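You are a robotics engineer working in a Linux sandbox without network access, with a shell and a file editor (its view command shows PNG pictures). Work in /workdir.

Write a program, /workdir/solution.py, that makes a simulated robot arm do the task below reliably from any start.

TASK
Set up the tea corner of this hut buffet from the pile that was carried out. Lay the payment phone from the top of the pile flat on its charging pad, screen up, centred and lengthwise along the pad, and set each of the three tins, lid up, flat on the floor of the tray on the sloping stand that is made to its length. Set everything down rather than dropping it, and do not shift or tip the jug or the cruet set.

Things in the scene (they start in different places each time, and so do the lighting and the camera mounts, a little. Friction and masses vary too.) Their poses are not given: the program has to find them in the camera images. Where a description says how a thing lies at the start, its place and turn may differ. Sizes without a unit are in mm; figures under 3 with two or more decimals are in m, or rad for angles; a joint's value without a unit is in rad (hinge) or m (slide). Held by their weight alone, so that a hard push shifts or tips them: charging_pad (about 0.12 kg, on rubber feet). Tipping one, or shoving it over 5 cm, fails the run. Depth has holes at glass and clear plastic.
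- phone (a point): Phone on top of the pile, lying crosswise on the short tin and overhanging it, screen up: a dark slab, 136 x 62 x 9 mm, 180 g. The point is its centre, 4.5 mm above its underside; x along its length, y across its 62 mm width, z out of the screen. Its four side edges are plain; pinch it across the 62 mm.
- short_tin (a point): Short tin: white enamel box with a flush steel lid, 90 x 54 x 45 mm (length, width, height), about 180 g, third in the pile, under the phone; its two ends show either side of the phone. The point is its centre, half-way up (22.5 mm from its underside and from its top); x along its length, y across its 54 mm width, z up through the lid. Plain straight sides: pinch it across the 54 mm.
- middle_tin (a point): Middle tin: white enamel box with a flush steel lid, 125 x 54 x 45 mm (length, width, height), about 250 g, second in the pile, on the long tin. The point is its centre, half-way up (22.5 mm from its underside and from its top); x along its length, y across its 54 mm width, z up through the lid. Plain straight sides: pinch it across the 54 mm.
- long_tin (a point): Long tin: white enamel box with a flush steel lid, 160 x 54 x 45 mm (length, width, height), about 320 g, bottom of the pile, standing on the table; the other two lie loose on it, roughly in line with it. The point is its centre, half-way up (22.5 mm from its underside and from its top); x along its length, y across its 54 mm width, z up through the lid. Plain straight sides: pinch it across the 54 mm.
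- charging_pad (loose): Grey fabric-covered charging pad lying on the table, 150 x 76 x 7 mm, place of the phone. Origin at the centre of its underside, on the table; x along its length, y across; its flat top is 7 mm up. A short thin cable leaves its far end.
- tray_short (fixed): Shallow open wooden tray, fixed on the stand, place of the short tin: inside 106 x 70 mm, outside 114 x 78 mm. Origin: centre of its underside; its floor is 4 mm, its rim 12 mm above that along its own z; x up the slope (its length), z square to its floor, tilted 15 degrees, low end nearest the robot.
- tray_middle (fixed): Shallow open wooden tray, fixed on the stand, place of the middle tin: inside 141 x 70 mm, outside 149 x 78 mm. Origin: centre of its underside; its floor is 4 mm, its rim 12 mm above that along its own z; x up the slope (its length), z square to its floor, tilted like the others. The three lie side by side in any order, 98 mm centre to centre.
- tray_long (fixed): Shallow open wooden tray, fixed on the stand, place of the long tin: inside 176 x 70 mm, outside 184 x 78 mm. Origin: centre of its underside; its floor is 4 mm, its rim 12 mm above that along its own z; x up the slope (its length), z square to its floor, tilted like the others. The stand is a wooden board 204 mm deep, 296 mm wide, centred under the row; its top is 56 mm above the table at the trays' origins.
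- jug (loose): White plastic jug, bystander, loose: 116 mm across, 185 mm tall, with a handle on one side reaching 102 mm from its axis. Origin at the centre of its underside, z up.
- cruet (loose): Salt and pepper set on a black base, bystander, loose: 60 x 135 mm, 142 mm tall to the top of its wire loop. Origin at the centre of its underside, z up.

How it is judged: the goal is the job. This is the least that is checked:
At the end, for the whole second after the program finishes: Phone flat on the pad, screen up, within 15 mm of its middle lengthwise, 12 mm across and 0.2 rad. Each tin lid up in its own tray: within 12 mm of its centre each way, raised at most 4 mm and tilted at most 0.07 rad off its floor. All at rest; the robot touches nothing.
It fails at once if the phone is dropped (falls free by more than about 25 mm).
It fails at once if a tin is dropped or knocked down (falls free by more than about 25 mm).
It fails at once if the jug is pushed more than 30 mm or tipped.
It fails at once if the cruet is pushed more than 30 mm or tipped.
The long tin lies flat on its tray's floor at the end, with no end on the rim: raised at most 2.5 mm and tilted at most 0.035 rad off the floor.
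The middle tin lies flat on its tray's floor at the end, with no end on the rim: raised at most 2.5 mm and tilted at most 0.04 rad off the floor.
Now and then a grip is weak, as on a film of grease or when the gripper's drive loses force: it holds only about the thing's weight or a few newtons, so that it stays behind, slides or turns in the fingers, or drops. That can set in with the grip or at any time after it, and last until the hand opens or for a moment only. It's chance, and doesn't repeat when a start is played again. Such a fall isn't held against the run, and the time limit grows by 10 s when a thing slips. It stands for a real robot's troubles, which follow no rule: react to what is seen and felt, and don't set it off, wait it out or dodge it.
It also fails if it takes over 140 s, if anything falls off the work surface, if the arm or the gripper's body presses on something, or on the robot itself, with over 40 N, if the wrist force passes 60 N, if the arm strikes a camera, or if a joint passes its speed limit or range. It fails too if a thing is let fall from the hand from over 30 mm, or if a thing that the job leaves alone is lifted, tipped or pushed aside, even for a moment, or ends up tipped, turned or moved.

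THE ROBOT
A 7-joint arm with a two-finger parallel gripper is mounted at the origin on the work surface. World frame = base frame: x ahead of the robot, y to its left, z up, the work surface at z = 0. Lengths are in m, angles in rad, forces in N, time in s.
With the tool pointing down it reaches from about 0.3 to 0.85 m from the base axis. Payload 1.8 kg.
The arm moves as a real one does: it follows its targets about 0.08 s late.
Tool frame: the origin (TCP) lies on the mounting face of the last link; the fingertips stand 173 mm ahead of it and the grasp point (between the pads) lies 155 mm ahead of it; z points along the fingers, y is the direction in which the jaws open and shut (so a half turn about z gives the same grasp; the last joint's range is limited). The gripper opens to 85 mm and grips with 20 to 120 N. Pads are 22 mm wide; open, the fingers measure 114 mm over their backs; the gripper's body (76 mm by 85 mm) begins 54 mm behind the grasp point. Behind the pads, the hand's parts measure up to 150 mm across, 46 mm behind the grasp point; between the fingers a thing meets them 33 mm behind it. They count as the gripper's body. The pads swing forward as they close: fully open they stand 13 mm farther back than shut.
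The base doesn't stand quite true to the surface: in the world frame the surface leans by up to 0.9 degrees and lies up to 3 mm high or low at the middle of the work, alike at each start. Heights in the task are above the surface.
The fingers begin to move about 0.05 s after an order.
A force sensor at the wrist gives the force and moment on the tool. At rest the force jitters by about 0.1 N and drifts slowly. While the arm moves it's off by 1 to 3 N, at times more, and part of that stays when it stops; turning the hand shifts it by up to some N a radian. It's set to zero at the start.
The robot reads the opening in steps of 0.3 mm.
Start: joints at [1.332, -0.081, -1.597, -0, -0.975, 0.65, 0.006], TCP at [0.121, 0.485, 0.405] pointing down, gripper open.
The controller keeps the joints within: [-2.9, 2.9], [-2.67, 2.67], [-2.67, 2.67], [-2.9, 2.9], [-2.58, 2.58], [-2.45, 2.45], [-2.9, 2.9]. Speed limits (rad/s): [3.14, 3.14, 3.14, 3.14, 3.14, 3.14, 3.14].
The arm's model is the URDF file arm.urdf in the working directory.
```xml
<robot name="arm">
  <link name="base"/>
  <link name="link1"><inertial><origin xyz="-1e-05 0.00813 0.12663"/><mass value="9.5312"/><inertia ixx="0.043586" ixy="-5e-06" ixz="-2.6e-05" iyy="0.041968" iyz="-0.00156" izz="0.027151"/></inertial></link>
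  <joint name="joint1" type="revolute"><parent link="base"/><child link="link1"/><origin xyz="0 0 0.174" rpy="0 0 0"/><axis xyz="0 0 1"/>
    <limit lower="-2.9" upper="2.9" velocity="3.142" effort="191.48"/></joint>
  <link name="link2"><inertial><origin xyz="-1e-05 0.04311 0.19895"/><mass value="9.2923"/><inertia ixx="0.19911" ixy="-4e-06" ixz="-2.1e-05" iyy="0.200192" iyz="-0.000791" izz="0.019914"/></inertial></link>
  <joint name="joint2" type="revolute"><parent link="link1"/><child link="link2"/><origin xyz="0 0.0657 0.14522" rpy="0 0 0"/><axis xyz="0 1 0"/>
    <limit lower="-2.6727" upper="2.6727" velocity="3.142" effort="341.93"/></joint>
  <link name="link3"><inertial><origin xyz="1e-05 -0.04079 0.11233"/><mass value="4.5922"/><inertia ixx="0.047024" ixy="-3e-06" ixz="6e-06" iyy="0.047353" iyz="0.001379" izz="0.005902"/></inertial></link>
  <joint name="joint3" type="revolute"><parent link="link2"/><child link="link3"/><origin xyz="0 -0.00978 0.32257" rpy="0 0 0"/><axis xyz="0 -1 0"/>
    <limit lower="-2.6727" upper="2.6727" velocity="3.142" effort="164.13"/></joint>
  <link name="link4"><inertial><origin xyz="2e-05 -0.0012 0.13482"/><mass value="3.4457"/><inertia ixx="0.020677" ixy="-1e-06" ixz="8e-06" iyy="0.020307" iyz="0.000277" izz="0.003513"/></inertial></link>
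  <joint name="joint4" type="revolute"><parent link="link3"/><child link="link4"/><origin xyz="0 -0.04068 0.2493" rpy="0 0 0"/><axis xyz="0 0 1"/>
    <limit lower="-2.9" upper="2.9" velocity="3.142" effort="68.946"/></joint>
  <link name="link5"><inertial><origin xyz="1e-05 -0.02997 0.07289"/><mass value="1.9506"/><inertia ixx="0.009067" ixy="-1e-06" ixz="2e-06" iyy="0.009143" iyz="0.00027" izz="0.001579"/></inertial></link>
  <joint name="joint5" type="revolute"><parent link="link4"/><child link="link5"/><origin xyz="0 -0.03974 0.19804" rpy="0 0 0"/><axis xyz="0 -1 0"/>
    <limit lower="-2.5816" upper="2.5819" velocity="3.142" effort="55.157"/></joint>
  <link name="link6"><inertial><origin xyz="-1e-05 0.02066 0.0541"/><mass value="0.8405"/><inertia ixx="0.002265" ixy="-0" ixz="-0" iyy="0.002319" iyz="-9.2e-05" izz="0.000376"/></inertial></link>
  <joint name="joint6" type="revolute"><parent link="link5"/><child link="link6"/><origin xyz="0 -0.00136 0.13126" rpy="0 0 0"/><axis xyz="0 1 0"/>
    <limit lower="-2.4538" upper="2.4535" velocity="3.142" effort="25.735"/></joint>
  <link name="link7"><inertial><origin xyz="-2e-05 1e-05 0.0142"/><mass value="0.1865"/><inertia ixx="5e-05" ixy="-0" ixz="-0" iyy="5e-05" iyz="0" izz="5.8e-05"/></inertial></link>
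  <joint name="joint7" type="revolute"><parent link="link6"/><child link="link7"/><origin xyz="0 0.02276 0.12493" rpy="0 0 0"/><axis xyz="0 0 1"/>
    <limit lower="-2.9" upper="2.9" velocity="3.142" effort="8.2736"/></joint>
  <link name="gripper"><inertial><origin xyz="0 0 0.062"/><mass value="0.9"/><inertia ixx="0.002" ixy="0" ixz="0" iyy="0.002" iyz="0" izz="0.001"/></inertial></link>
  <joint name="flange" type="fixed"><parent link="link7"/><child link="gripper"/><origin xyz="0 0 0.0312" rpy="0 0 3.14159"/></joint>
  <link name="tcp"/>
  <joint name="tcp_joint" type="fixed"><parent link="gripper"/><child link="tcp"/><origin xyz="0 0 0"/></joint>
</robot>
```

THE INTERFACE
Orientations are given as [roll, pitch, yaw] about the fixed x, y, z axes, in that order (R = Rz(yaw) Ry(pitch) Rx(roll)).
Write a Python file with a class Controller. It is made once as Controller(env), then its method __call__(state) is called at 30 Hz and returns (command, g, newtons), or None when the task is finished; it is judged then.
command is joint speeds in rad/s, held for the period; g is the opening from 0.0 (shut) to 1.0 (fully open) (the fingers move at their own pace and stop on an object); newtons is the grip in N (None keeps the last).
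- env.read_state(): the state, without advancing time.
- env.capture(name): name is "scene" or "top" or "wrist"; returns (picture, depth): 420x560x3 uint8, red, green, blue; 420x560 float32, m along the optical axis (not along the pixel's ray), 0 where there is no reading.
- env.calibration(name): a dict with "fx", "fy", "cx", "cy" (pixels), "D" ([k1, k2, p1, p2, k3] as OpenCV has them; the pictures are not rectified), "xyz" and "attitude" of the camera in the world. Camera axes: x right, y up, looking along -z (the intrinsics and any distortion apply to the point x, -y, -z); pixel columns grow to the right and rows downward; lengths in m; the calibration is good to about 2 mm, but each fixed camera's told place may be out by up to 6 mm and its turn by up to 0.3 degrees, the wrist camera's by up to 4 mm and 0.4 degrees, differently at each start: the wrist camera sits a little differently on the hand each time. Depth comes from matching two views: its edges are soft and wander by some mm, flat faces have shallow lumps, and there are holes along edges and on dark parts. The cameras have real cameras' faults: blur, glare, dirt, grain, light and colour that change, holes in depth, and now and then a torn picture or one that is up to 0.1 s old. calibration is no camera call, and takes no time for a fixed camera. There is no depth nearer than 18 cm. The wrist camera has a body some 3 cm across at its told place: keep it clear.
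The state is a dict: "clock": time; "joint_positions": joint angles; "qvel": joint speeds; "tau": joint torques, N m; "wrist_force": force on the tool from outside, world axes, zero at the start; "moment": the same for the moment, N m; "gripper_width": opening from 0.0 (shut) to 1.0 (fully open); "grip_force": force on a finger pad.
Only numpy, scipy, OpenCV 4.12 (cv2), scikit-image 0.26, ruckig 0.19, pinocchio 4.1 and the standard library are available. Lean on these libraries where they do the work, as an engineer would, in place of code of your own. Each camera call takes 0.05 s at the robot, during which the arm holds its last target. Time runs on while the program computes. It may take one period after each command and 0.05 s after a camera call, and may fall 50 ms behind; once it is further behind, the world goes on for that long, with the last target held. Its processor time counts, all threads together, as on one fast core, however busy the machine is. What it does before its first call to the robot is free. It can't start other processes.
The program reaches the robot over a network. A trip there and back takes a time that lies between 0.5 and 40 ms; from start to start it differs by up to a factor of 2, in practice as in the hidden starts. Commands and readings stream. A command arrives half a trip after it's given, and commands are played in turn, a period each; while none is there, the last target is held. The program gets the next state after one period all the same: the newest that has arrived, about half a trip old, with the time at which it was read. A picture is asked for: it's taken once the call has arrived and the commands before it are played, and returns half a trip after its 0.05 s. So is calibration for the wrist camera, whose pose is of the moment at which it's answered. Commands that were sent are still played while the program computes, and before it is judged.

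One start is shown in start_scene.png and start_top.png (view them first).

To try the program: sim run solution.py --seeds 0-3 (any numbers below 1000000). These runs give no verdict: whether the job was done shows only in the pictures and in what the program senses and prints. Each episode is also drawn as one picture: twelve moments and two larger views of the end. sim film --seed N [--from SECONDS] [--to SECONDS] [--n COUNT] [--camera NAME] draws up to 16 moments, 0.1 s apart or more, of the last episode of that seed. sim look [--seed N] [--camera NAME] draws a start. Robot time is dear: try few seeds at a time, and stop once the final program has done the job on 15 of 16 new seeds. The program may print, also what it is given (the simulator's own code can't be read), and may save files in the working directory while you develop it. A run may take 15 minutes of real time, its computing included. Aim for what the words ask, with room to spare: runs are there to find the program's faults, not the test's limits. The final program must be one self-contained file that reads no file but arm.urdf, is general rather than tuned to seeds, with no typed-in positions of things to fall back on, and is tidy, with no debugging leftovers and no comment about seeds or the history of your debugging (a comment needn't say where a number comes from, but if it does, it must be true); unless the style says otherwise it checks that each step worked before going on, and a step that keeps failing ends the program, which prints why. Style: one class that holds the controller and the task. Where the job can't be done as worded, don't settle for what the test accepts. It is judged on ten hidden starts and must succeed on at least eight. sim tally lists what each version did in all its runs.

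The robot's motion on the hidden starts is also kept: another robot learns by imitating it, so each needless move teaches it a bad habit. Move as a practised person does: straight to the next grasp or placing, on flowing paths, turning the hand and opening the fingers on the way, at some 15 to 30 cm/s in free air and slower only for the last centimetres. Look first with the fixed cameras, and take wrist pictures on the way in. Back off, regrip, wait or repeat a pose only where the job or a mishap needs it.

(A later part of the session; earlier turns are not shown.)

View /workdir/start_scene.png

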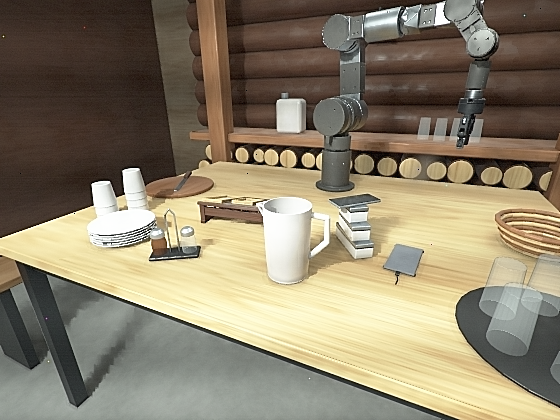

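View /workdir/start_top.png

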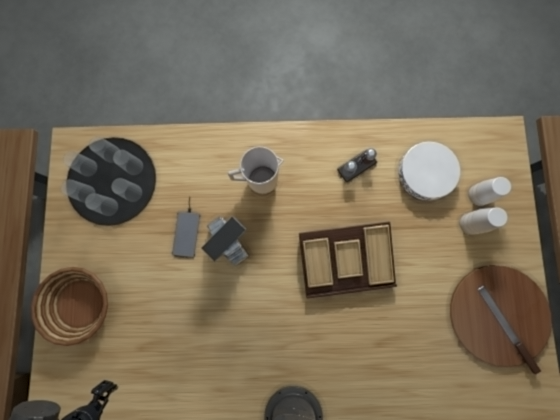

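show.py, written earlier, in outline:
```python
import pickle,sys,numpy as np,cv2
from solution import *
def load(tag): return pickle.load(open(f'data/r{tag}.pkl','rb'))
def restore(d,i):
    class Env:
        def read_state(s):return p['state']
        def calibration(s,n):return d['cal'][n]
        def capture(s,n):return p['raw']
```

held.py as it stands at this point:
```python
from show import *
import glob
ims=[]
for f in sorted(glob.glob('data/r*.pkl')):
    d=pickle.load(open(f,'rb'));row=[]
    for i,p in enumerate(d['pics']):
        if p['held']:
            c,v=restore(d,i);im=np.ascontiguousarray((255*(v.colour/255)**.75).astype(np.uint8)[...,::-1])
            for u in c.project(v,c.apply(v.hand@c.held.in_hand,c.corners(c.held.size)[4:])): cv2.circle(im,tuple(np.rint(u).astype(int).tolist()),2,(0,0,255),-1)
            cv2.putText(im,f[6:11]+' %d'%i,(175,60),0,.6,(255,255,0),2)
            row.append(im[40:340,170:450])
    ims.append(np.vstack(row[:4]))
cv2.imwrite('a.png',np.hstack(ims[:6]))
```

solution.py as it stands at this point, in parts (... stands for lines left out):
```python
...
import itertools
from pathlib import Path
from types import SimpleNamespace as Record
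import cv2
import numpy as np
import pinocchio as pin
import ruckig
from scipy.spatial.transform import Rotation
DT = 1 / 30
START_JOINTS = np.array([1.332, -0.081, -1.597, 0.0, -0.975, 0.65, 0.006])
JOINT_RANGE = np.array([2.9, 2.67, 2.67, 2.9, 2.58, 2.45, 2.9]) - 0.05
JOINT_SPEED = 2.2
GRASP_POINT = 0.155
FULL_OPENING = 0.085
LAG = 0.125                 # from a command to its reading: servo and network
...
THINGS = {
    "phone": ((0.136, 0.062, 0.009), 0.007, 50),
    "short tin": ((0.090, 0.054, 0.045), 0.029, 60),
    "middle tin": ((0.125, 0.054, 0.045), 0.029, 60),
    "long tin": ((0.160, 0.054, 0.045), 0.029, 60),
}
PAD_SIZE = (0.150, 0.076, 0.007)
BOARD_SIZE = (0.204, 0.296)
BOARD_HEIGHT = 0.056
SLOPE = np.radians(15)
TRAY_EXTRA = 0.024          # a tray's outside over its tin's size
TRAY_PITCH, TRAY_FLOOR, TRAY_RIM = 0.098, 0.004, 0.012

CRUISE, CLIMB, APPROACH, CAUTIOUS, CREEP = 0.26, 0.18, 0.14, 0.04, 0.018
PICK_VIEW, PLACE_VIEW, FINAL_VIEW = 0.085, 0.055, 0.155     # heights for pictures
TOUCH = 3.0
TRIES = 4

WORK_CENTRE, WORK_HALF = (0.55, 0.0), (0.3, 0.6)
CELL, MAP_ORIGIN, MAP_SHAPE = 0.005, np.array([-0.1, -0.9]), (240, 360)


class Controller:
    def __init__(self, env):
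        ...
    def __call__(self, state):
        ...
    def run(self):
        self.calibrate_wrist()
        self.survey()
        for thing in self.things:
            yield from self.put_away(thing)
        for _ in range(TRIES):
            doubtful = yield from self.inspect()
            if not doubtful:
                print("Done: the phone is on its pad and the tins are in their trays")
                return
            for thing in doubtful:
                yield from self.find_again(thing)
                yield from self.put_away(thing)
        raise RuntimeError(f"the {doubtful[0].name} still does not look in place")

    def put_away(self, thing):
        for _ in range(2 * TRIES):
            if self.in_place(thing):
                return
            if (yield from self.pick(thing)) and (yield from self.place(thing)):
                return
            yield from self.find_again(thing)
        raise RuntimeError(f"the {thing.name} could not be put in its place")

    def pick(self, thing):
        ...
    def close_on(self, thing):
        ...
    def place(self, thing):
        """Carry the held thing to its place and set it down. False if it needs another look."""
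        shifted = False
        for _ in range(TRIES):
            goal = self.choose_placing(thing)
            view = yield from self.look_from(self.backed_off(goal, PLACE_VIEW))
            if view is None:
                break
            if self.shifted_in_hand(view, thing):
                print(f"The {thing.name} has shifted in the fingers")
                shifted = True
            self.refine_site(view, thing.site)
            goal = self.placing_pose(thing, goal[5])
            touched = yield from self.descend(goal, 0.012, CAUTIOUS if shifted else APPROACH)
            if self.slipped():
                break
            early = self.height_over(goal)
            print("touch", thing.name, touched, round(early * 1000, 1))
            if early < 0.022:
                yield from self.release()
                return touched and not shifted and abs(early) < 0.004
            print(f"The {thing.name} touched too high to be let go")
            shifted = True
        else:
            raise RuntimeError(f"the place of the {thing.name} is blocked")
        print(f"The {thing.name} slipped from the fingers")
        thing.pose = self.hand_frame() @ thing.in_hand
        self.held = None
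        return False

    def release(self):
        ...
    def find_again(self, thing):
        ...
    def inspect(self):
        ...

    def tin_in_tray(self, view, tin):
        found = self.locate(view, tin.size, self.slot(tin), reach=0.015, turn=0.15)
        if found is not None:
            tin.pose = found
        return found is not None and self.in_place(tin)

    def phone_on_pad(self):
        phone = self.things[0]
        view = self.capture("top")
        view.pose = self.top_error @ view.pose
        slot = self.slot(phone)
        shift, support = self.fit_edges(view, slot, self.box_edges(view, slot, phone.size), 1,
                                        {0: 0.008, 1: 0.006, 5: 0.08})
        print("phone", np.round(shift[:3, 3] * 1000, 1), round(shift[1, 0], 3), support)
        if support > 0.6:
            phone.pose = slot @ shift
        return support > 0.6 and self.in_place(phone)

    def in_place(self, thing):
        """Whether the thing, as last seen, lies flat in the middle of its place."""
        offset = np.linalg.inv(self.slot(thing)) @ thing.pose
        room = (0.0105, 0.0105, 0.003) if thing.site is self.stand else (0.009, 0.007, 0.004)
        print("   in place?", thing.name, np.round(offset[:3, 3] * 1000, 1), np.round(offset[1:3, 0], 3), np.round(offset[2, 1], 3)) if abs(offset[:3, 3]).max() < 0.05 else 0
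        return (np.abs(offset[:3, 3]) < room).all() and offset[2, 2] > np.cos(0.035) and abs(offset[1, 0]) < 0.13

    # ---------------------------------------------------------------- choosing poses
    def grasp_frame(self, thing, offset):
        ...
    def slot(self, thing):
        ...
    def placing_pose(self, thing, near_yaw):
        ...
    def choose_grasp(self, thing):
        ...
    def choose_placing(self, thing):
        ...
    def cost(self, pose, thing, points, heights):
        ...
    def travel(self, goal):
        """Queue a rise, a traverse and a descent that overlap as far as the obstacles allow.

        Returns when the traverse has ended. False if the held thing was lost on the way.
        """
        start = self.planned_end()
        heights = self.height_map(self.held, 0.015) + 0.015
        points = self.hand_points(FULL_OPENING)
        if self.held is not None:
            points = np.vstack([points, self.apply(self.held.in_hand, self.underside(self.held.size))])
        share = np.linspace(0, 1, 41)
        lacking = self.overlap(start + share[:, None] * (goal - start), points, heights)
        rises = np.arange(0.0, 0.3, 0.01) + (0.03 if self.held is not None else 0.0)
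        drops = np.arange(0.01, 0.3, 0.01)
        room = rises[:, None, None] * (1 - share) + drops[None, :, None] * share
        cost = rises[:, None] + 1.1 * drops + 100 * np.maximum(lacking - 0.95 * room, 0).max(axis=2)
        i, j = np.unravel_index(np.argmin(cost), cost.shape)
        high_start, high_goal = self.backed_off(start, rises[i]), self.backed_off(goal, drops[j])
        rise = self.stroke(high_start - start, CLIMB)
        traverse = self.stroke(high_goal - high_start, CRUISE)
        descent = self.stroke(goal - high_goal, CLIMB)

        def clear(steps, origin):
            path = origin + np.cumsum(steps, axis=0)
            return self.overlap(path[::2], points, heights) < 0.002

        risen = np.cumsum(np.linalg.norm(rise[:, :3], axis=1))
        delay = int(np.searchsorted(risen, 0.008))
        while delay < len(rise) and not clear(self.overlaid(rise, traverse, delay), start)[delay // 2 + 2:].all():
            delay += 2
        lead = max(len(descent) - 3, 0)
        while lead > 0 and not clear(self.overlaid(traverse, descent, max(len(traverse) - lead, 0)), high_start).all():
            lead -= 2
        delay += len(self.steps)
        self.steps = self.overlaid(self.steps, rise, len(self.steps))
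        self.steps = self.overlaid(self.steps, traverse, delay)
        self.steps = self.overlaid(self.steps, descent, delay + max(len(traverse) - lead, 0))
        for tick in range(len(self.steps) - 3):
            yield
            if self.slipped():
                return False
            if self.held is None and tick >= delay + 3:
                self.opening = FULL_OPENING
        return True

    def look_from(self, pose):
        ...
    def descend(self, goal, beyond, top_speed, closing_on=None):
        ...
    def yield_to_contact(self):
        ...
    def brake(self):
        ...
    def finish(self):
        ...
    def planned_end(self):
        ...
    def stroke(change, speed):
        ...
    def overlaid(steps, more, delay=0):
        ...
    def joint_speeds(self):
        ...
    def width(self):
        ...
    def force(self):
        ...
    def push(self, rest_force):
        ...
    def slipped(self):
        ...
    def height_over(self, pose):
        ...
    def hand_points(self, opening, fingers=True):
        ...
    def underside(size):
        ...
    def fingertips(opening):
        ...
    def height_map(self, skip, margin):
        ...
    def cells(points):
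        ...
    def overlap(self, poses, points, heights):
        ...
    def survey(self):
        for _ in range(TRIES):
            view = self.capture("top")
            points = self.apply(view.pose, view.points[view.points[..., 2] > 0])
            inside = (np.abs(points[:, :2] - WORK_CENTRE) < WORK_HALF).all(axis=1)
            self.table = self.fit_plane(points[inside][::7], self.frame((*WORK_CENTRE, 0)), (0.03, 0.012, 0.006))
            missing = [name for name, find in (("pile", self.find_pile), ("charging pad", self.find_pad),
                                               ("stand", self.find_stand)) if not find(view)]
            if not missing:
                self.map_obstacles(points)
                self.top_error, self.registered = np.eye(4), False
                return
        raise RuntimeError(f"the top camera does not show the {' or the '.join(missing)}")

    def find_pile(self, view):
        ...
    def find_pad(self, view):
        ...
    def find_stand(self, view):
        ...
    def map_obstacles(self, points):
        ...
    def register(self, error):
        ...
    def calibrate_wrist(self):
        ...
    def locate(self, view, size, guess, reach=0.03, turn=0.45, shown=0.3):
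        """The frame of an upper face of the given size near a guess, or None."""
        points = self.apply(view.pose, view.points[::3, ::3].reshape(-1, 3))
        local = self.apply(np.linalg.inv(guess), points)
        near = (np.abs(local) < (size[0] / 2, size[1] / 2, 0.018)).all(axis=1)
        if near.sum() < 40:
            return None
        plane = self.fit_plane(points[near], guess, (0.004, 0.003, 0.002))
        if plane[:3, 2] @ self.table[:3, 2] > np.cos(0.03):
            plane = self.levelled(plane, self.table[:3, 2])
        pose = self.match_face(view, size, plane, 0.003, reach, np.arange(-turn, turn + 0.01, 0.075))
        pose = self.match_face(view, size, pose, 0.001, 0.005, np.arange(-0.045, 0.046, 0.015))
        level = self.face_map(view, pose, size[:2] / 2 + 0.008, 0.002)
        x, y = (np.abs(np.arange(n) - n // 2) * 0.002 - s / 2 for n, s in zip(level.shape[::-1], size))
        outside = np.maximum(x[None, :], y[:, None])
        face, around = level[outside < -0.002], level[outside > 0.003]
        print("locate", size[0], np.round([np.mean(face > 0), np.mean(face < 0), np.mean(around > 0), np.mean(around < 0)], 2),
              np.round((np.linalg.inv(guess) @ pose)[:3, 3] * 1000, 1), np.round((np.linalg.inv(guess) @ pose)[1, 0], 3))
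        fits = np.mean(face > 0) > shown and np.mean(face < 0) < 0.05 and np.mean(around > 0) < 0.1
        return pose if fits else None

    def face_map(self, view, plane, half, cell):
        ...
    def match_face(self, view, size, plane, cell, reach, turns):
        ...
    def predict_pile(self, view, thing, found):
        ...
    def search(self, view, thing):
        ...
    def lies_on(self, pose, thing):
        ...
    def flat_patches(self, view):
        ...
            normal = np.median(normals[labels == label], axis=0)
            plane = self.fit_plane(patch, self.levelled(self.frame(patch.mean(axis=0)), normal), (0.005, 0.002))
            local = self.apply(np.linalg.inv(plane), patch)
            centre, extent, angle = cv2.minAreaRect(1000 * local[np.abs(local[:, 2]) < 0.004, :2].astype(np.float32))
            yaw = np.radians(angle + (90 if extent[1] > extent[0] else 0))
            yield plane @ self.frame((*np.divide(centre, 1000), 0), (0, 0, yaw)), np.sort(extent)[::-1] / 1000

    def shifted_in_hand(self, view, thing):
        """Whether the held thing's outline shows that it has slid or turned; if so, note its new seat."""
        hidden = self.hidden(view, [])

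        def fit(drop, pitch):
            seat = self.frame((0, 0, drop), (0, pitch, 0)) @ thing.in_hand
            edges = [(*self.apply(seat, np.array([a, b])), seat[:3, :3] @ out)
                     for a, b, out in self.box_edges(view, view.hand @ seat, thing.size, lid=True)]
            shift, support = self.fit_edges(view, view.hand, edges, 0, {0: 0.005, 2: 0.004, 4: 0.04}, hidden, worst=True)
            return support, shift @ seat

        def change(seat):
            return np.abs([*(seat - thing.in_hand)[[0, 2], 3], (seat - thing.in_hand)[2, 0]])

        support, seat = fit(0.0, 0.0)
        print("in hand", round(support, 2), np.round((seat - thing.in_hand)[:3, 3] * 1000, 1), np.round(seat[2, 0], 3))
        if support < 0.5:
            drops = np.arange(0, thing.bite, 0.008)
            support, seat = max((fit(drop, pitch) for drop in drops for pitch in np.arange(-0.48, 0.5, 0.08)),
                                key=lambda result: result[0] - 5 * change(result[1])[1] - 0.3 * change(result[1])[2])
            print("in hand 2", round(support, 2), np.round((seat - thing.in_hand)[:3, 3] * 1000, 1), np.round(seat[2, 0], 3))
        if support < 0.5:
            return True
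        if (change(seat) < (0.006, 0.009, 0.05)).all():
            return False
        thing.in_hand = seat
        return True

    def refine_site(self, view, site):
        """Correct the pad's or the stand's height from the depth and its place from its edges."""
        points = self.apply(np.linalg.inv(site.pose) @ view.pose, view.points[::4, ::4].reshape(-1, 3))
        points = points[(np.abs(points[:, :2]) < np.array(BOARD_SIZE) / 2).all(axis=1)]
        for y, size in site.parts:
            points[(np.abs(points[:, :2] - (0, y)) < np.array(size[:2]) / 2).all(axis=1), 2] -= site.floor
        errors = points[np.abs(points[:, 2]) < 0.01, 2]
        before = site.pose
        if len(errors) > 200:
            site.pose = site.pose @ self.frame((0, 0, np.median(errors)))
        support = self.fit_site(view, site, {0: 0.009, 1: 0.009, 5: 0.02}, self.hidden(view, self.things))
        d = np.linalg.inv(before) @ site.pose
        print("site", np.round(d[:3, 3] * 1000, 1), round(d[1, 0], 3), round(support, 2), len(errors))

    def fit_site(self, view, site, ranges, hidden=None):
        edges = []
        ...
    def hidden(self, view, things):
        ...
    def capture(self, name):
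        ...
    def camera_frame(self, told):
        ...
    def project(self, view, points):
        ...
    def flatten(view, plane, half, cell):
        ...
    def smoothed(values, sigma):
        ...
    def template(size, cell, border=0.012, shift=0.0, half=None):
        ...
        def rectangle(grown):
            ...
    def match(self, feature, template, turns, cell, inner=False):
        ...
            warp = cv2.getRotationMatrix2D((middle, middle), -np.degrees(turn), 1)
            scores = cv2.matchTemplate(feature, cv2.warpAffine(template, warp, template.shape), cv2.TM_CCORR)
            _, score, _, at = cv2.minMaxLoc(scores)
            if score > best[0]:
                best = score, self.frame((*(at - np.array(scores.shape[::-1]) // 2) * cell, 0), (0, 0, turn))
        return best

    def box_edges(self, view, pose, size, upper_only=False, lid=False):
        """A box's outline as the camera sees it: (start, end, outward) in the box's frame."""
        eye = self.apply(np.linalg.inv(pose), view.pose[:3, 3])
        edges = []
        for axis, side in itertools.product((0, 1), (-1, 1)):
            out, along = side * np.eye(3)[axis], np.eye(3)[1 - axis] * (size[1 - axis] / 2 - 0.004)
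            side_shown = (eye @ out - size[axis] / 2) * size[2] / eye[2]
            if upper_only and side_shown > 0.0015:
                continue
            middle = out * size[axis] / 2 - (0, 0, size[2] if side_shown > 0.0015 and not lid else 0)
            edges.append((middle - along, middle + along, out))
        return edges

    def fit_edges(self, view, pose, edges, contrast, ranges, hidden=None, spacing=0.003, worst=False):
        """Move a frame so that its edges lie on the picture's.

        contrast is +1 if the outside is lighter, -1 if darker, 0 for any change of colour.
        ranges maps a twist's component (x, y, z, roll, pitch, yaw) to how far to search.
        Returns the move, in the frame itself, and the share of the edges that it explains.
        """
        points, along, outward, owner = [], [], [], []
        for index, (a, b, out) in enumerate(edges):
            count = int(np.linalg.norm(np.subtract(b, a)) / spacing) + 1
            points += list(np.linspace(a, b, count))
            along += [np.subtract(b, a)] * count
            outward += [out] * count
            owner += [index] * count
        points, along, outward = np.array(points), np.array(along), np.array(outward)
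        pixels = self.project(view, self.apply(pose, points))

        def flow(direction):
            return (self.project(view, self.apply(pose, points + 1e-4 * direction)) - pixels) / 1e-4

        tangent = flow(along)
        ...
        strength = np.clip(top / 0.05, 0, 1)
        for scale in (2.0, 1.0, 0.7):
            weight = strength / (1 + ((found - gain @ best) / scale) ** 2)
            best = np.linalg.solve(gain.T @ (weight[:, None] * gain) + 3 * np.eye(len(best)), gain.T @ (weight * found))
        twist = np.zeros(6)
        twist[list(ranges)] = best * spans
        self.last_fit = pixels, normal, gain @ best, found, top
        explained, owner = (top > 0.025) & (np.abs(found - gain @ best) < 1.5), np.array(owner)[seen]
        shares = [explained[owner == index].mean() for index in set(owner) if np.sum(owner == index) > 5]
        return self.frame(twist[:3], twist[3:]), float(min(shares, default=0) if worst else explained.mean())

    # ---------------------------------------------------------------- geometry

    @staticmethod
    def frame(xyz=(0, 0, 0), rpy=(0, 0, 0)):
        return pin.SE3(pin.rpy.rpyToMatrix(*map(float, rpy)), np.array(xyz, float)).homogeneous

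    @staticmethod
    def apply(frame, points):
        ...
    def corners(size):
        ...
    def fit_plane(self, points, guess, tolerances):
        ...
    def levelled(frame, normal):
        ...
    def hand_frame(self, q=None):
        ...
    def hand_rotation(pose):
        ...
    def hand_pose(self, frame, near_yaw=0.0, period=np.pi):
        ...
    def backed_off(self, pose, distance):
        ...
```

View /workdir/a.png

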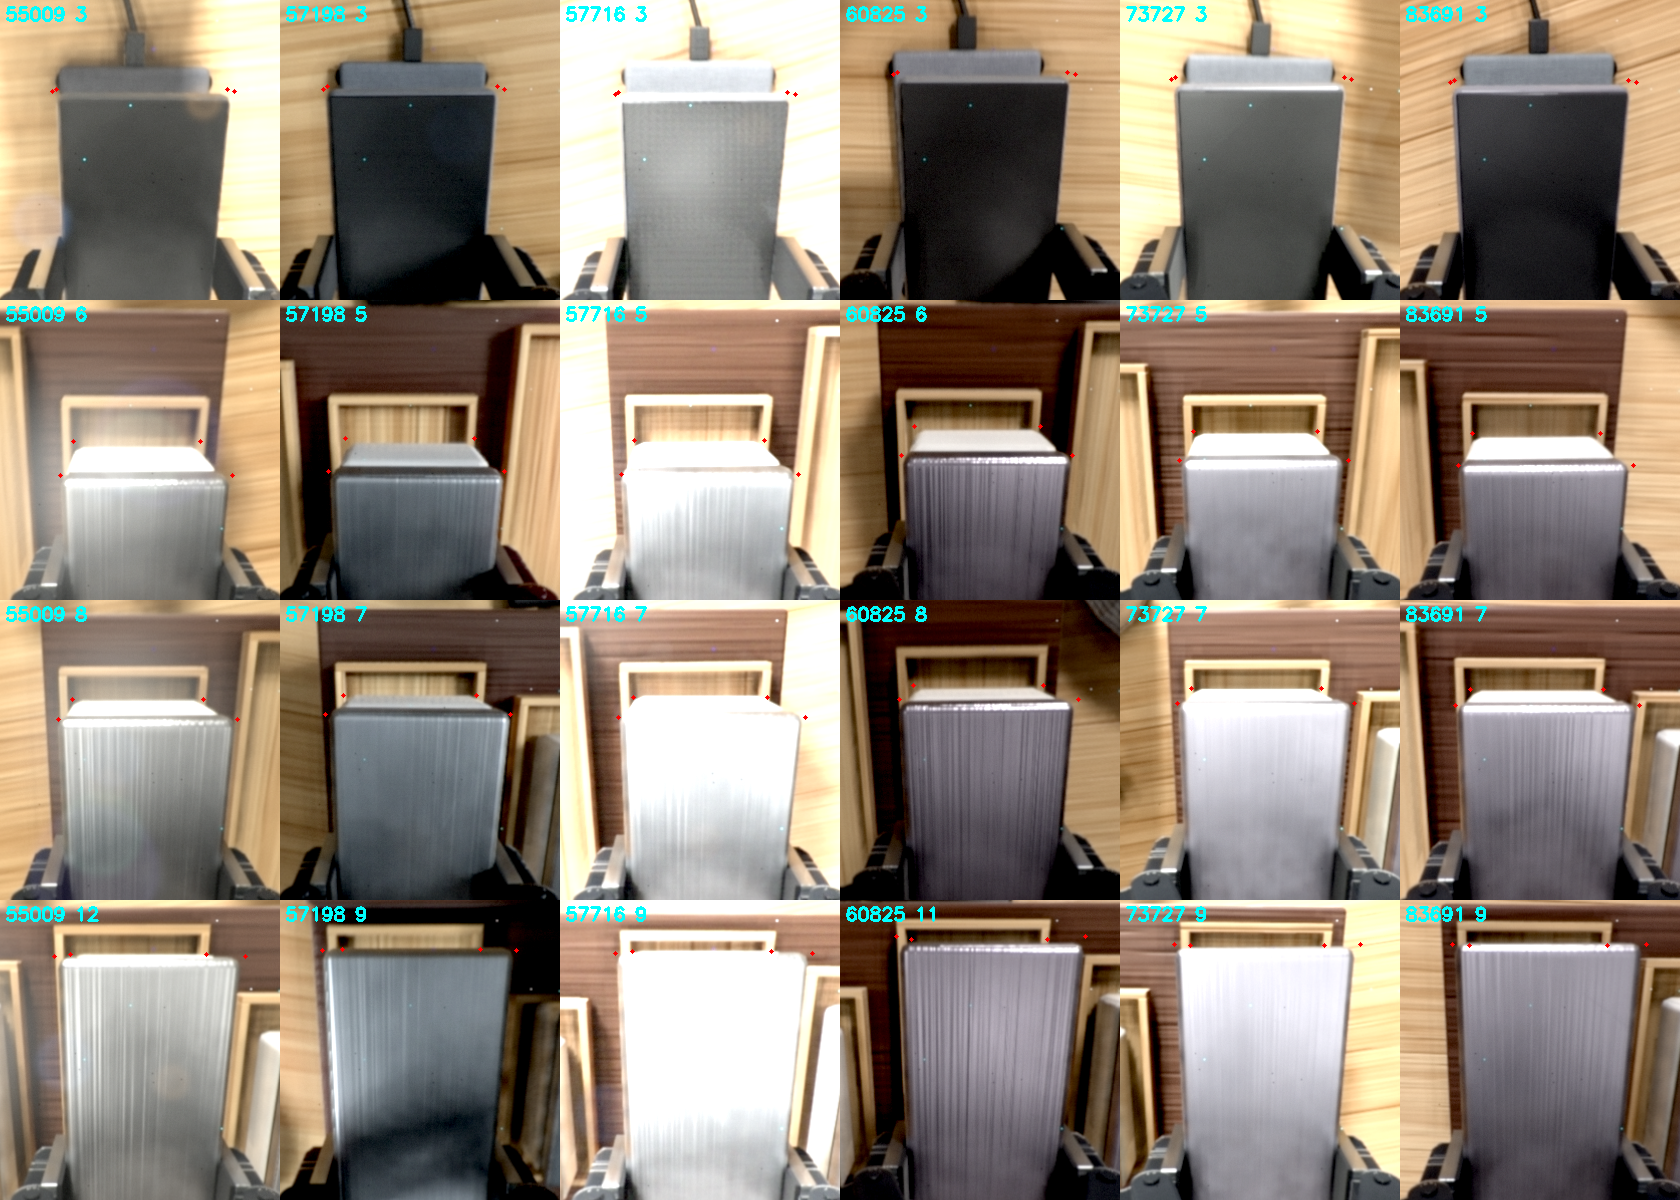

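```bash
cd /workdir; sed -e 's/^            for u in c.project/            im[v.points[...,2]==0]\/\/=4;im[v.points[...,2]>0,1]=255\n            for u in c.project/' -e 's/im\[40:340,170:450\]/im[40:340,60:480]/' -e 's/ims\[:6\]/ims[1:5]/' held.py > held2.py; python held2.py
```

View /workdir/a.png

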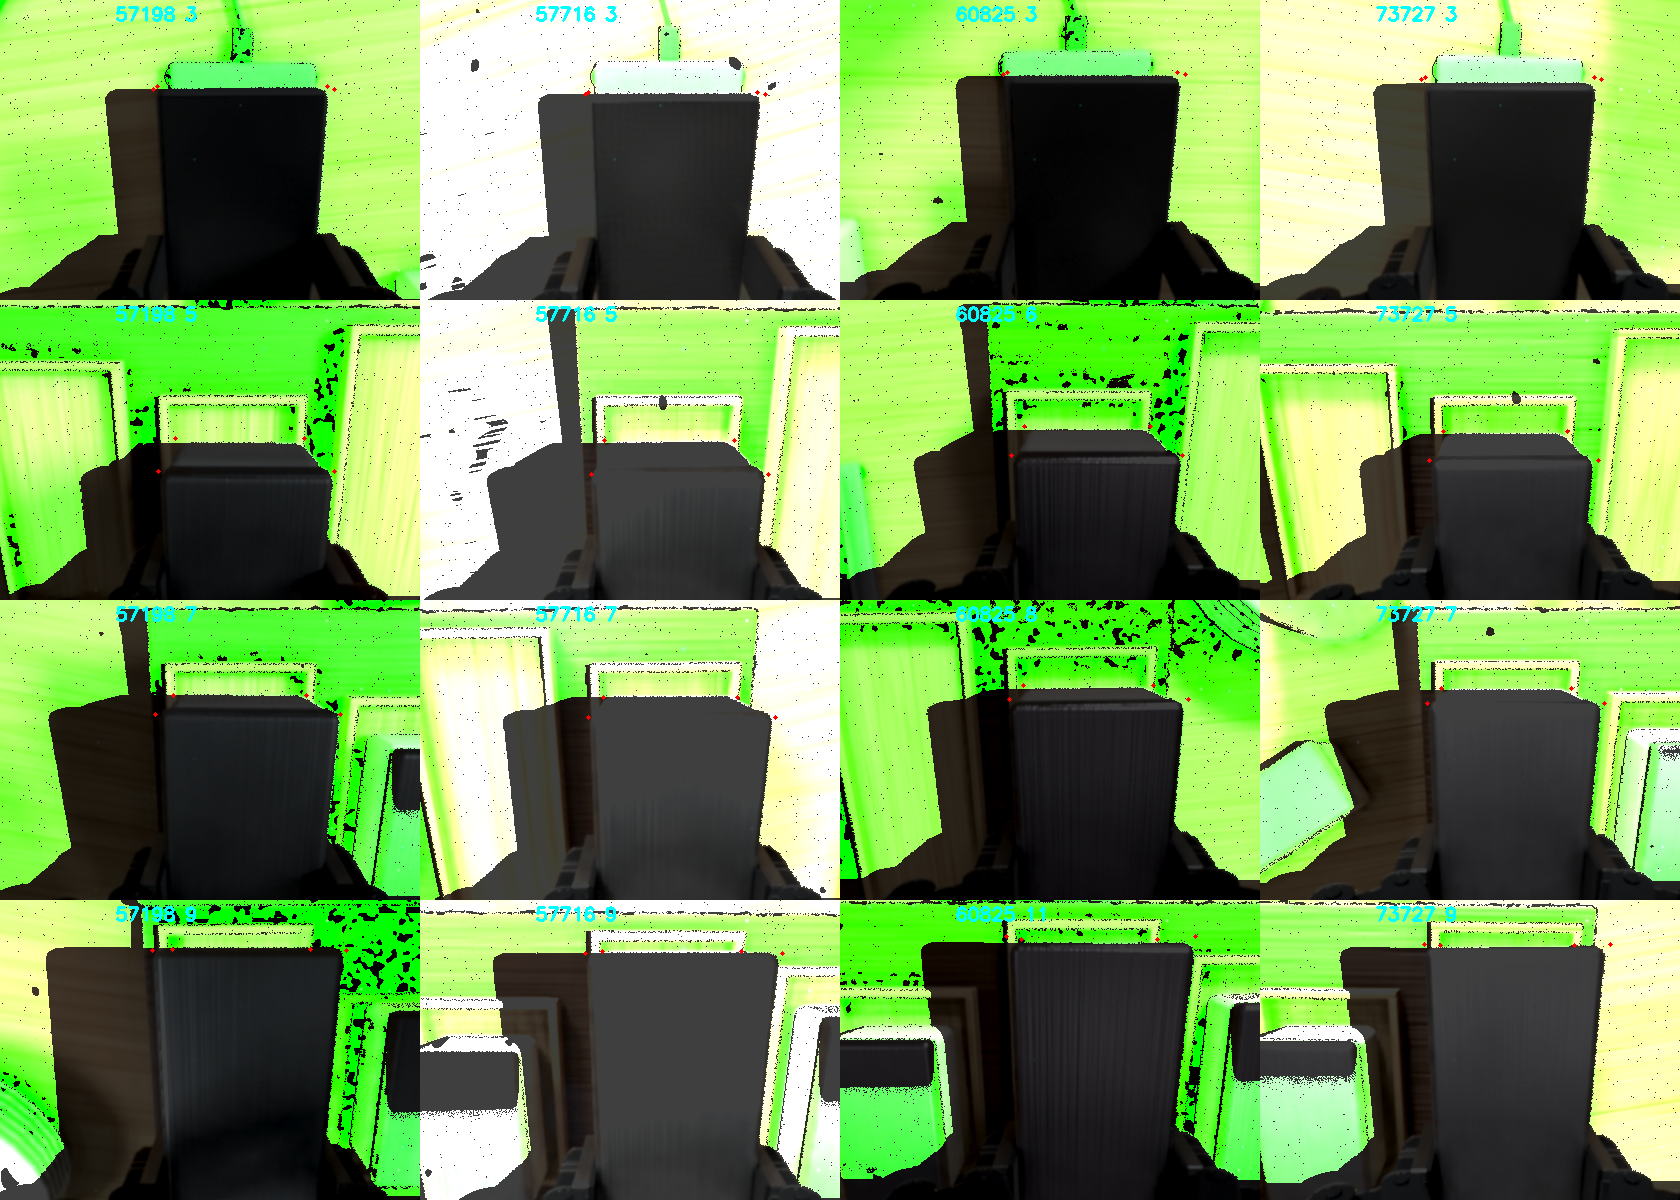

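```bash
cd /workdir; python - <<'E'
s=open('solution.py').read()
def between(a,b,new):
    global s
    i=s.index(a);j=s.index(b,i);s=s[:i]+new+s[j:]
def rep(a,b):
    global s
    assert s.count(a)==1,(a,s.count(a));s=s.replace(a,b)
between("    def shifted_in_hand","    def refine_site",'''    def shifted_in_hand(self, view, thing):
        """Whether the held thing has slid or turned between the fingers; if so, note its new seat.

        It is too near to have depth, so it shows as a hole whose right border in each row
        tells how far off its side is. The left border is in the second view's shadow.
        """
        fingertip = self.project(view, self.apply(view.hand, np.array([0.011, 0, self.fingertips(self.width())])))
        rows, middle = np.arange(2, int(fingertip[1]) - 8, 3), int(fingertip[0])
        border = np.argmax(view.points[rows, middle:, 2] > 0, axis=1)
        eye = self.mount[:3, 3]
        rays = self.cameras["wrist"].rays[rows, middle] @ self.mount[:3, :3].T
        length, width, height = thing.size - 2 * BEVEL

        def misfit(seats):
            x, z, pitch = seats.T[:, :, None].astype(np.float32)
            near, far = 0.0, np.inf
            for (a, b), middle_at, span in (((np.cos(pitch), np.sin(pitch)), 0, length),
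                                            ((-np.sin(pitch), np.cos(pitch)), thing.size[2] / 2, height)):
                start = a * (eye[0] - x) + b * (eye[2] - z) - middle_at
                rate = a * rays[:, 0] + b * rays[:, 2] + 1e-9
                near = np.maximum(near, -start / rate - span / 2 / np.abs(rate))
                far = np.minimum(far, -start / rate + span / 2 / np.abs(rate))
            column = view.matrix[0, 0] * (width / 2 - eye[1]) / np.maximum(near, 0.02) + view.matrix[0, 2]
            return np.minimum(np.abs(np.where(near < far, column - middle, 0) - border), 8).mean(axis=1)

        def best(centre, spans, counts):
            seats = centre + np.array(list(itertools.product(*map(np.linspace, np.negative(spans), spans, counts))))
            errors = misfit(seats)
            return seats[np.argmin(errors)], errors.min()

        before = np.array([*thing.in_hand[[0, 2], 3], np.arcsin(thing.in_hand[2, 0])])
        seat, error = best(before, (0.005, 0.005, 0.04), (7, 7, 5))
        print("in hand", round(error, 2), np.round((seat - before) * 1000, 1))
        other = best(before + (0, 0.01, 0), (0.021, 0.018, 0.8), (15, 10, 21))[0]
        other, other_error = best(other, (0.003, 0.004, 0.08), (7, 7, 9))
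        print("   ", round(other_error, 2), np.round((other - before) * 1000, 1))
        return False

''')
rep("TOUCH = 3.0\n","TOUCH = 3.0\nBEVEL = 0.001               # by which the things' rounded edges narrow their outline\n")
rep("def box_edges(self, view, pose, size, upper_only=False, lid=False):","def box_edges(self, view, pose, size, upper_only=False):")
rep("size[2] if side_shown > 0.0015 and not lid else 0)","size[2] if side_shown > 0.0015 else 0)")
rep("hidden=None, spacing=0.003, worst=False):","hidden=None, spacing=0.003):")
rep('''        points, along, outward, owner = [], [], [], []
        for index, (a, b, out) in enumerate(edges):''','''        points, along, outward = [], [], []
        for a, b, out in edges:''')
rep("            owner += [index] * count\n","")
between("        explained, owner =","    # ---------------------------------------------------------------- geometry",'''        explained = (top > 0.025) & (np.abs(found - gain @ best) < 1.5)
        return self.frame(twist[:3], twist[3:]), float(explained.mean())

''')
open('solution.py','w').write(s)
E
cat > t2.py <<'E'
from show import *
import glob,time
for f in sorted(glob.glob('data/r*.pkl')):
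    d=pickle.load(open(f,'rb'))
    for i,p in enumerate(d['pics']):
        if p['held']:
            c,v=restore(d,i);t=time.time();print(f[6:11],i,p['held'],round(c.width()*1000,1),end=' ');c.shifted_in_hand(v,c.held)
print(time.time()-t)
E
python t2.py | paste - -
cat > t3.py <<'E'
from show import *
import glob
ims=[]
for f in sorted(glob.glob('data/r*.pkl')):
    d=pickle.load(open(f,'rb'));row=[]
    for i in (1,max(i for i,p in enumerate(d['pics']) if p['name']=='top')):
        c,v=restore(d,len(d['pics'])-1);pad=c.pad.pose;c,v=restore(d,i)
        col,h=c.flatten(v,pad@c.frame((0,0,.016)),(.12,.08),.001);row.append(np.clip(col*1.4,0,255).astype(np.uint8)[...,::-1])
    ims.append(np.vstack(row))
cv2.imwrite('a.png',np.hstack(ims))
E
python t3.py
```

View /workdir/a.png

```text
55009 3 phone 60.1 in hand 0.43 [ 0.  -1.7  0. ]	    0.41 [-1.  -1.3 -0. ]
55009 6 short tin 52.9 in hand 0.37 [-1.7 -3.3  0. ]	    0.36 [-1.  -2.7 -0. ]
55009 8 middle tin 52.9 in hand 0.53 [ 0.  -3.3  0. ]	    0.41 [ 0.  -2.7  0. ]
55009 12 long tin 52.6 in hand 0.6 [  0.   0. -20.]	    0.58 [ 0.  -1.3  0. ]
57198 3 phone 59.7 in hand 0.49 [ 0.  0. 20.]	    0.47 [ 0.  -1.3 40. ]
57198 5 short tin 52.9 in hand 1.04 [ 0. -5. 40.]	    1.01 [-1.  -2.7  0. ]
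57198 7 middle tin 52.9 in hand 0.68 [  0.   -3.3 -20. ]	    0.56 [ 1. -4.  0.]
57198 9 long tin 52.9 in hand 0.75 [ 1.7 -3.3 20. ]	    0.8 [ 2. -4. 20.]
57716 3 phone 59.7 in hand 0.41 [0. 0. 0.]	    0.41 [0. 0. 0.]
57716 5 short tin 52.9 in hand 0.4 [ 0.  -1.7  0. ]	    0.41 [ 0.  -1.3  0. ]
57716 7 middle tin 52.9 in hand 0.49 [ 1.7 -3.3 20. ]	    0.5 [ 1.  -2.7  0. ]
57716 9 long tin 52.9 in hand 0.52 [ 0.  -1.7  0. ]	    0.64 [ 1. -4. 40.]
60825 3 phone 60.1 in hand 0.34 [ 0.  -1.7 20. ]	    0.39 [ 0.  -1.3 20. ]
60825 6 short tin 52.9 in hand 0.86 [ 0.  -3.3 20. ]	    0.8 [ 0. -4. 20.]
60825 8 middle tin 52.9 in hand 0.63 [ 0.  -3.3 40. ]	    0.82 [ 1.  -5.3 80. ]
60825 11 long tin 52.9 in hand 1.66 [ -1.7  -3.3 -20. ]	    1.71 [ -1.   -2.7 -20. ]
73727 3 phone 60.1 in hand 0.41 [-1.7  0.  20. ]	    0.35 [-1.  -1.3 40. ]
73727 5 short tin 52.6 in hand 0.31 [ -1.7   0.  -20. ]	    0.25 [-1.  0.  0.]
73727 7 middle tin 52.9 in hand 0.44 [ 0.  -3.3 20. ]	    0.45 [ 1. -4. 40.]
73727 9 long tin 52.9 in hand 0.37 [ 0.  -3.3 40. ]	    0.44 [ 0.  -1.3  0. ]
83691 3 phone 59.7 in hand 0.46 [ 0.  0. 20.]	    0.44 [-1.  -1.3 40. ]
83691 5 short tin 52.9 in hand 0.3 [ 0.  -1.7 20. ]	    0.27 [ 0.  -2.7 40. ]
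83691 7 middle tin 53.2 in hand 0.54 [ 0.  -1.7  0. ]	    0.54 [-0.  -2.7 20. ]
83691 9 long tin 52.9 in hand 0.54 [ 0.  -1.7  0. ]	    0.47 [ 1.  -2.7 20. ]
0.006861209869384766
```

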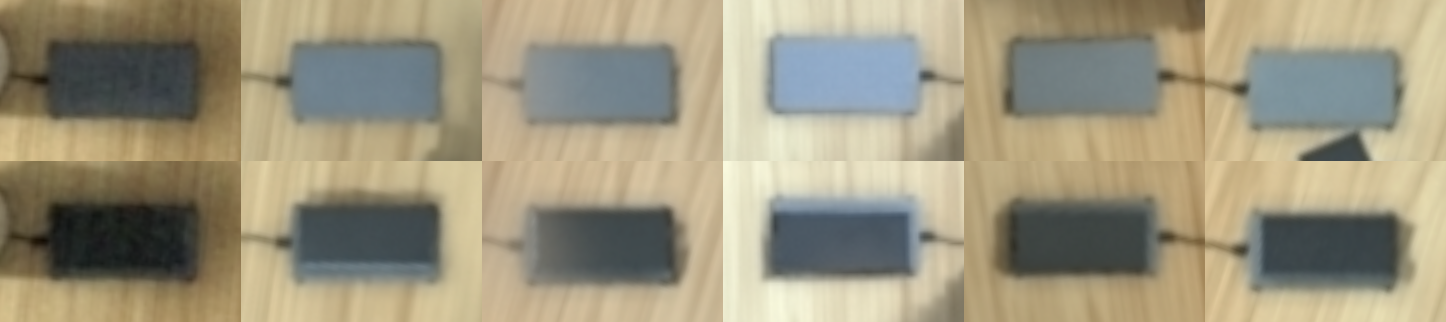

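```bash
cd /workdir; cat > ed.py <<'E'
s=open('solution.py').read()
def between(a,b,new):
    global s
    i=s.index(a);j=s.index(b,i);s=s[:i]+new+s[j:]
def rep(a,b):
    global s
    assert s.count(a)==1,(a,s.count(a));s=s.replace(a,b)
def save(): open('solution.py','w').write(s)
E
python - <<'E'
exec(open('ed.py').read())
between("        seat, error = best(before, (0.005","    def refine_site",'''        _, error = best(before, (0.003, 0.004, 0.04), (5, 5, 5))
        seat, _ = best(before + (0, 0.01, 0), (0.021, 0.018, 0.8), (15, 10, 21))
        seat, seat_error = best(seat, (0.003, 0.004, 0.08), (7, 7, 9))
        print("in hand", round(error, 2), round(seat_error, 2), np.round((seat - before) * 1000, 1))
        if error < 0.3 + 1.2 * seat_error:
            return False
        thing.in_hand = self.frame((seat[0], 0, seat[1]), (np.pi, -seat[2], 0))
        return True

''')
rep("thing.size - 2 * BEVEL","thing.size - BEVEL")
rep("BEVEL = 0.001               # by which the things' rounded edges narrow their outline","BEVEL = (0.002, 0.001, 0.002)   # by which rounded edges shrink a thing's outline")
between("        for _ in range(TRIES):\n            doubtful","    def put_away",'''        for _ in range(TRIES):
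            moved = False
            for thing in (yield from self.inspect()):
                yield from self.find_again(thing)
                moved |= not self.in_place(thing)
                yield from self.put_away(thing)
            if not moved:
                print("Done: the phone is on its pad and the tins are in their trays")
                return
        raise RuntimeError("things do not stay in their places")

''')
between("    def phone_on_pad","    def in_place",'''    def phone_on_pad(self):
        """Whether the top camera shows a dark slab where it first showed the middle of the bare pad."""
        phone = self.things[0]
        slot = np.linalg.inv(self.top_error) @ self.slot(phone)
        template = self.template(phone.size, 0.002, 0.005)
        half = len(template) // 2 * 0.002 + 0.02
        before, after = (self.flatten(view, slot, (half, half), 0.002)[0][..., 2] + 8
                         for view in (self.first_view, self.capture("top")))
        score, offset = self.match(np.log(before / after), template, np.arange(-0.3, 0.31, 0.05), 0.002, inner=True)
        print("phone", round(score, 2))
        if score > 0.08:
            phone.pose = self.slot(phone) @ offset
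        return score > 0.08 and self.in_place(phone)

''')
rep("                self.top_error, self.registered = np.eye(4), False\n","                self.first_view, self.top_error, self.registered = view, np.eye(4), False\n")
rep("self.height_map(self.held, 0.015) + 0.015","self.height_map(self.held, 0.015) + (0.022 if self.held else 0.015)")
between('        print("locate"','        fits =','')
save()
E
sim run dev.py --seeds 6-11
```

```text
seed 6: ran (42.65 s, 0.38 s of it while the program computed)
  peaks (forces smoothed over 0.04 s; joint_speed as a share of its limit): {'wrist_N': 17.27, 'joint_speed': 0.32}
  printed:
    in hand 0.37 0.33 [ 0.  0. 60.]
    site [-3.4  0.5 -1.5] 0.009 0.81 6299
    touch phone True 1.0
    in hand 0.4 0.33 [-1.  -1.3 -0. ]
    site [-2.7 -2.8 -0.4] 0.005 1.0 4152
    touch short tin True -1.7
    in hand 0.45 0.36 [ 0.  -1.3 20. ]
    site [-1.   1.2 -1. ] -0.013 1.0 3553
    touch middle tin True -0.7
    The long tin slipped from the fingers
    found long tin (np.float64(0.16), np.float64(0.054), np.float64(0.045)) [ 0.445  0.456  0.048 -0.    -0.01   0.934] [0.85]
    in hand 0.42 0.42 [1. 0. 0.]
    site [ 1.3 -1.   0.4] 0.006 0.97 2499
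    touch long tin True -0.6
    site [-0.3  1.3  1. ] -0.0 1.0 2219
    phone 0.17
       in place? phone [ 0. -0.  0.] [-0.  0.] -0.0
       in place? short tin [-7.   1.  -1.2] [-0.    -0.001] 0.001
       in place? middle tin [-5.   0.   0.1] [-0.    -0.001] 0.005
       in place? long tin [-8.   1.  -0.5] [-0.    -0.002] 0.005
    Done: the phone is on its pad and the tins are in their trays
    slow [(0.0, 269), (31.4, 57), (41.1, 78)] tag 52860
seed 7: ran (31.96 s, 0.32 s of it while the program computed)
  peaks (forces smoothed over 0.04 s; joint_speed as a share of its limit): {'wrist_N': 16.06, 'joint_speed': 0.37}
  printed:
    in hand 0.38 0.38 [ 1.  0. 40.]
    site [ 0.9 -0.9 -1.1] -0.0 0.93 6358
    touch phone True 1.4
    in hand 0.53 0.49 [-1.  -2.7 -0. ]
    site [-3.4 -0.1  0.4] 0.002 0.89 4138
    touch short tin True -1.0
    in hand 0.52 0.47 [-1.  -2.7  0. ]
    site [-0.  -0.1 -0.1] -0.001 0.95 4356
    touch middle tin True -0.4
    in hand 0.63 0.56 [ 1.  -2.7 20. ]
    site [-0.2 -1.  -0.4] -0.0 1.0 1604
    touch long tin True 0.1
    site [-0.1  0.8  0.1] -0.001 0.97 2135
    phone 0.21
       in place? phone [ 0. -2. -0.] [-0. -0.] -0.0
       in place? short tin [-9.   1.  -0.2] [-0.    -0.007] -0.003
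       in place? middle tin [-9.   2.   0.3] [-0.015 -0.008] 0.007
       in place? long tin [-8.  -1.   0.7] [-0.    -0.007] 0.009
    Done: the phone is on its pad and the tins are in their trays
    slow [(0.0, 270), (30.4, 65)] tag 42004
seed 8: ran (37.68 s, 0.31 s of it while the program computed)
  peaks (forces smoothed over 0.04 s; joint_speed as a share of its limit): {'wrist_N': 13.85, 'joint_speed': 0.27}
  printed:
    in hand 0.36 0.31 [-1.   2.7 -0. ]
    site [ 1.4  1.1 -0.6] -0.009 0.93 6417
    touch phone True 0.6
    in hand 0.31 0.27 [-1.  0.  0.]
    site [ 0.   0.8 -0.1] 0.006 0.99 4310
    touch short tin True -1.6
    in hand 0.48 0.37 [-2.  -1.3 20. ]
    site [-1.5  1.8  0.3] -0.015 0.94 3686
    touch middle tin True -0.8
    in hand 0.56 0.48 [-1.  0.  0.]
    site [ 1.4 -1.8 -0.3] 0.009 0.75 2556
    touch long tin True -0.9
    site [0.3 0.8 1.2] -0.001 1.0 2245
    phone 0.22
       in place? phone [-2. -2.  0.] [-0.  0.] 0.0
       in place? short tin [-8.   0.  -1.3] [-0.     0.002] 0.006
       in place? middle tin [-5.   0.  -0.4] [ 0. -0.] 0.006
       in place? long tin [-9.  -0.  -0.9] [-0.     0.003] 0.002
    Done: the phone is on its pad and the tins are in their trays
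    slow [(0.0, 271), (36.1, 69)] tag 56938
seed 9: ran (35.33 s, 0.31 s of it while the program computed)
  peaks (forces smoothed over 0.04 s; joint_speed as a share of its limit): {'wrist_N': 10.2, 'joint_speed': 0.46}
  printed:
    in hand 0.41 0.41 [ -2.    2.7 -20. ]
    site [0.  1.3 0.3] 0.001 0.89 6356
    touch phone True 0.6
    in hand 0.45 0.42 [ 0.  -1.3 20. ]
    site [-0.  -0.5  0.8] -0.007 1.0 4173
    touch short tin True -0.5
    in hand 0.51 0.51 [ 0.  0. 20.]
    site [0.5 1.3 0. ] 0.0 0.89 4490
    touch middle tin True -0.8
    in hand 0.41 0.41 [ 0.  0. 20.]
    site [ 0.  -1.6  0.3] 0.003 1.0 1565
    touch long tin True -1.9
    site [0.9 0.1 0.8] 0.002 1.0 2328
    phone 0.17
       in place? phone [ 0. -4.  0.] [-0.  0.] 0.0
       in place? short tin [-8.  -1.  -0.3] [-0.     0.004] 0.011
       in place? middle tin [-6.   3.  -1.1] [-0.     0.008] 0.004
       in place? long tin [-6.   1.  -1.9] [0.015 0.007] 0.009
    Done: the phone is on its pad and the tins are in their trays
    slow [(0.0, 244), (33.8, 66)] tag 71823
seed 10: ran (46.6 s, 0.49 s of it while the program computed)
  peaks (forces smoothed over 0.04 s; joint_speed as a share of its limit): {'wrist_N': 12.28, 'joint_speed': 0.3}
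  printed:
    in hand 0.45 0.39 [-1.   5.3 -0. ]
    site [0.  0.  1.4] 0.0 0.37 6013
    touch phone True 4.3
    found phone (np.float64(0.136), np.float64(0.062), np.float64(0.009)) [ 0.503  0.116  0.018  0.007 -0.004  0.228] [0.89]
       in place? phone [-0.3  3.   0.5] [ 0.012 -0.   ] -0.0
    in hand 0.47 0.43 [-1.  -1.3 -0. ]
    site [ 3.3 -6.5  3.5] 0.001 0.99 3707
    touch short tin True -0.9
    in hand 0.44 0.53 [ 0.  -1.3  0. ]
    site [-0.9  0.9 -1.7] -0.007 1.0 3729
    touch middle tin True -0.9
    The long tin slipped from the fingers
    found long tin (np.float64(0.16), np.float64(0.054), np.float64(0.045)) [ 0.495  0.437  0.047  0.007 -0.004  0.444] [0.84, 0.37]
    in hand 0.81 0.49 [ 23.  -4. -60.]
    site [ 0.7 -0.8  1.3] 0.004 1.0 1725
    touch long tin True -1.4
    site [0.4 1.6 0.3] 0.003 1.0 2176
    phone 0.14
       in place? phone [-4.  4.  0.] [-0. -0.] -0.0
       in place? short tin [-8.   1.  -0.6] [-0.     0.003] 0.001
       in place? middle tin [-6.   1.  -0.9] [0.    0.007] 0.002
       in place? long tin [-8.   2.  -0.8] [0.    0.005] -0.001
    Done: the phone is on its pad and the tins are in their trays
    slow [(0.0, 244), (9.2, 77), (34.2, 124), (45.1, 70)] tag 53406
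seed 11: ran (63.36 s, 0.34 s of it while the program computed)
  peaks (forces smoothed over 0.04 s; joint_speed as a share of its limit): {'wrist_N': 16.61, 'joint_speed': 0.4}
  printed:
    in hand 0.31 0.36 [ 0.   1.3 -0. ]
    site [ 0.3 -0.6 -0.1] 0.007 0.93 6351
    touch phone True 0.9
    in hand 0.4 0.36 [-1.  0.  0.]
    site [-0.1 -8.6  0.5] -0.002 0.58 5941
    touch short tin True 6.7
    found short tin (np.float64(0.09), np.float64(0.054), np.float64(0.045)) [ 0.444 -0.24   0.106 -0.207 -0.228 -0.207] [0.79]
       in place? short tin [-6.1  5.3  3.3] [-0.005  0.003] 0.163
    in hand 0.36 0.31 [-3.  -1.3  0. ]
    site [-0.3  0.2 -0.1] -0.001 0.51 6315
    touch short tin True 7.8
    found short tin (np.float64(0.09), np.float64(0.054), np.float64(0.045)) [ 0.444 -0.239  0.106 -0.205 -0.228 -0.195] [0.81]
       in place? short tin [-6.6  6.7  3.4] [-0.018  0.006] 0.16
    in hand 0.4 0.38 [-2.  0. 20.]
    site [-0.  0.  0.] -0.0 0.5 6221
    touch short tin True 7.6
    found short tin (np.float64(0.09), np.float64(0.054), np.float64(0.045)) [ 0.444 -0.239  0.106 -0.206 -0.226 -0.224] [0.77]
       in place? short tin [-5.9  6.1  3.3] [0.011 0.002] 0.162
    in hand 0.35 0.32 [-2.  -1.3 40. ]
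    site [-0.  -0.1  0.1] -0.0 0.52 6266
    touch short tin True 7.6
    found short tin (np.float64(0.09), np.float64(0.054), np.float64(0.045)) [ 0.444 -0.239  0.106 -0.206 -0.227 -0.189] [0.8]
       in place? short tin [-6.1  6.6  3.1] [-0.025  0.008] 0.162
    in hand 0.4 0.44 [ -2.    1.3 -20. ]
    site [-0.  0. -0.] 0.0 0.48 6293
    touch short tin True 7.5
    found short tin (np.float64(0.09), np.float64(0.054), np.float64(0.045)) [ 0.444 -0.239  0.106 -0.206 -0.227 -0.205] [0.79]
       in place? short tin [-5.9  6.4  3.3] [-0.008  0.005] 0.161
    in hand 0.46 0.44 [-2.  0. 20.]
    site [-0.  0. -0.] 0.0 0.49 6220
    touch short tin True 7.6
    found short tin (np.float64(0.09), np.float64(0.054), np.float64(0.045)) [ 0.444 -0.239  0.106 -0.209 -0.227 -0.216] [0.8]
       in place? short tin [-6.1  6.8  3.2] [0.002 0.003] 0.164
    in hand 0.44 0.42 [-1.  -1.3 20. ]
    site [ 0.   0.  -0.1] 0.0 0.49 6316
    touch short tin True 7.7
    found short tin (np.float64(0.09), np.float64(0.054), np.float64(0.045)) [ 0.444 -0.24   0.106 -0.202 -0.23  -0.209] [0.81]
       in place? short tin [-5.9  5.7  3.4] [-0.004  0.002] 0.157
    in hand 0.29 0.27 [-1.  -1.3 40. ]
    site [0.3 0.  0. ] -0.0 0.51 6310
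    touch short tin True 7.9
    found short tin (np.float64(0.09), np.float64(0.054), np.float64(0.045)) [ 0.445 -0.239  0.106 -0.205 -0.229 -0.189] [0.8]
    Stopped: the short tin could not be put in its place
    slow [(0.0, 237), (28.5, 45), (35.2, 48), (41.8, 47), (48.5, 49), (61.8, 69)] tag 68319
seed 6 drawn, picture: /workdir/pics/film_22_6.png
seed 7 drawn, picture: /workdir/pics/film_22_7.png
seed 8 drawn, picture: /workdir/pics/film_22_8.png
seed 9 drawn, picture: /workdir/pics/film_22_9.png
seed 10 drawn, picture: /workdir/pics/film_22_10.png
seed 11 drawn, picture: /workdir/pics/film_22_11.png
6 run
```

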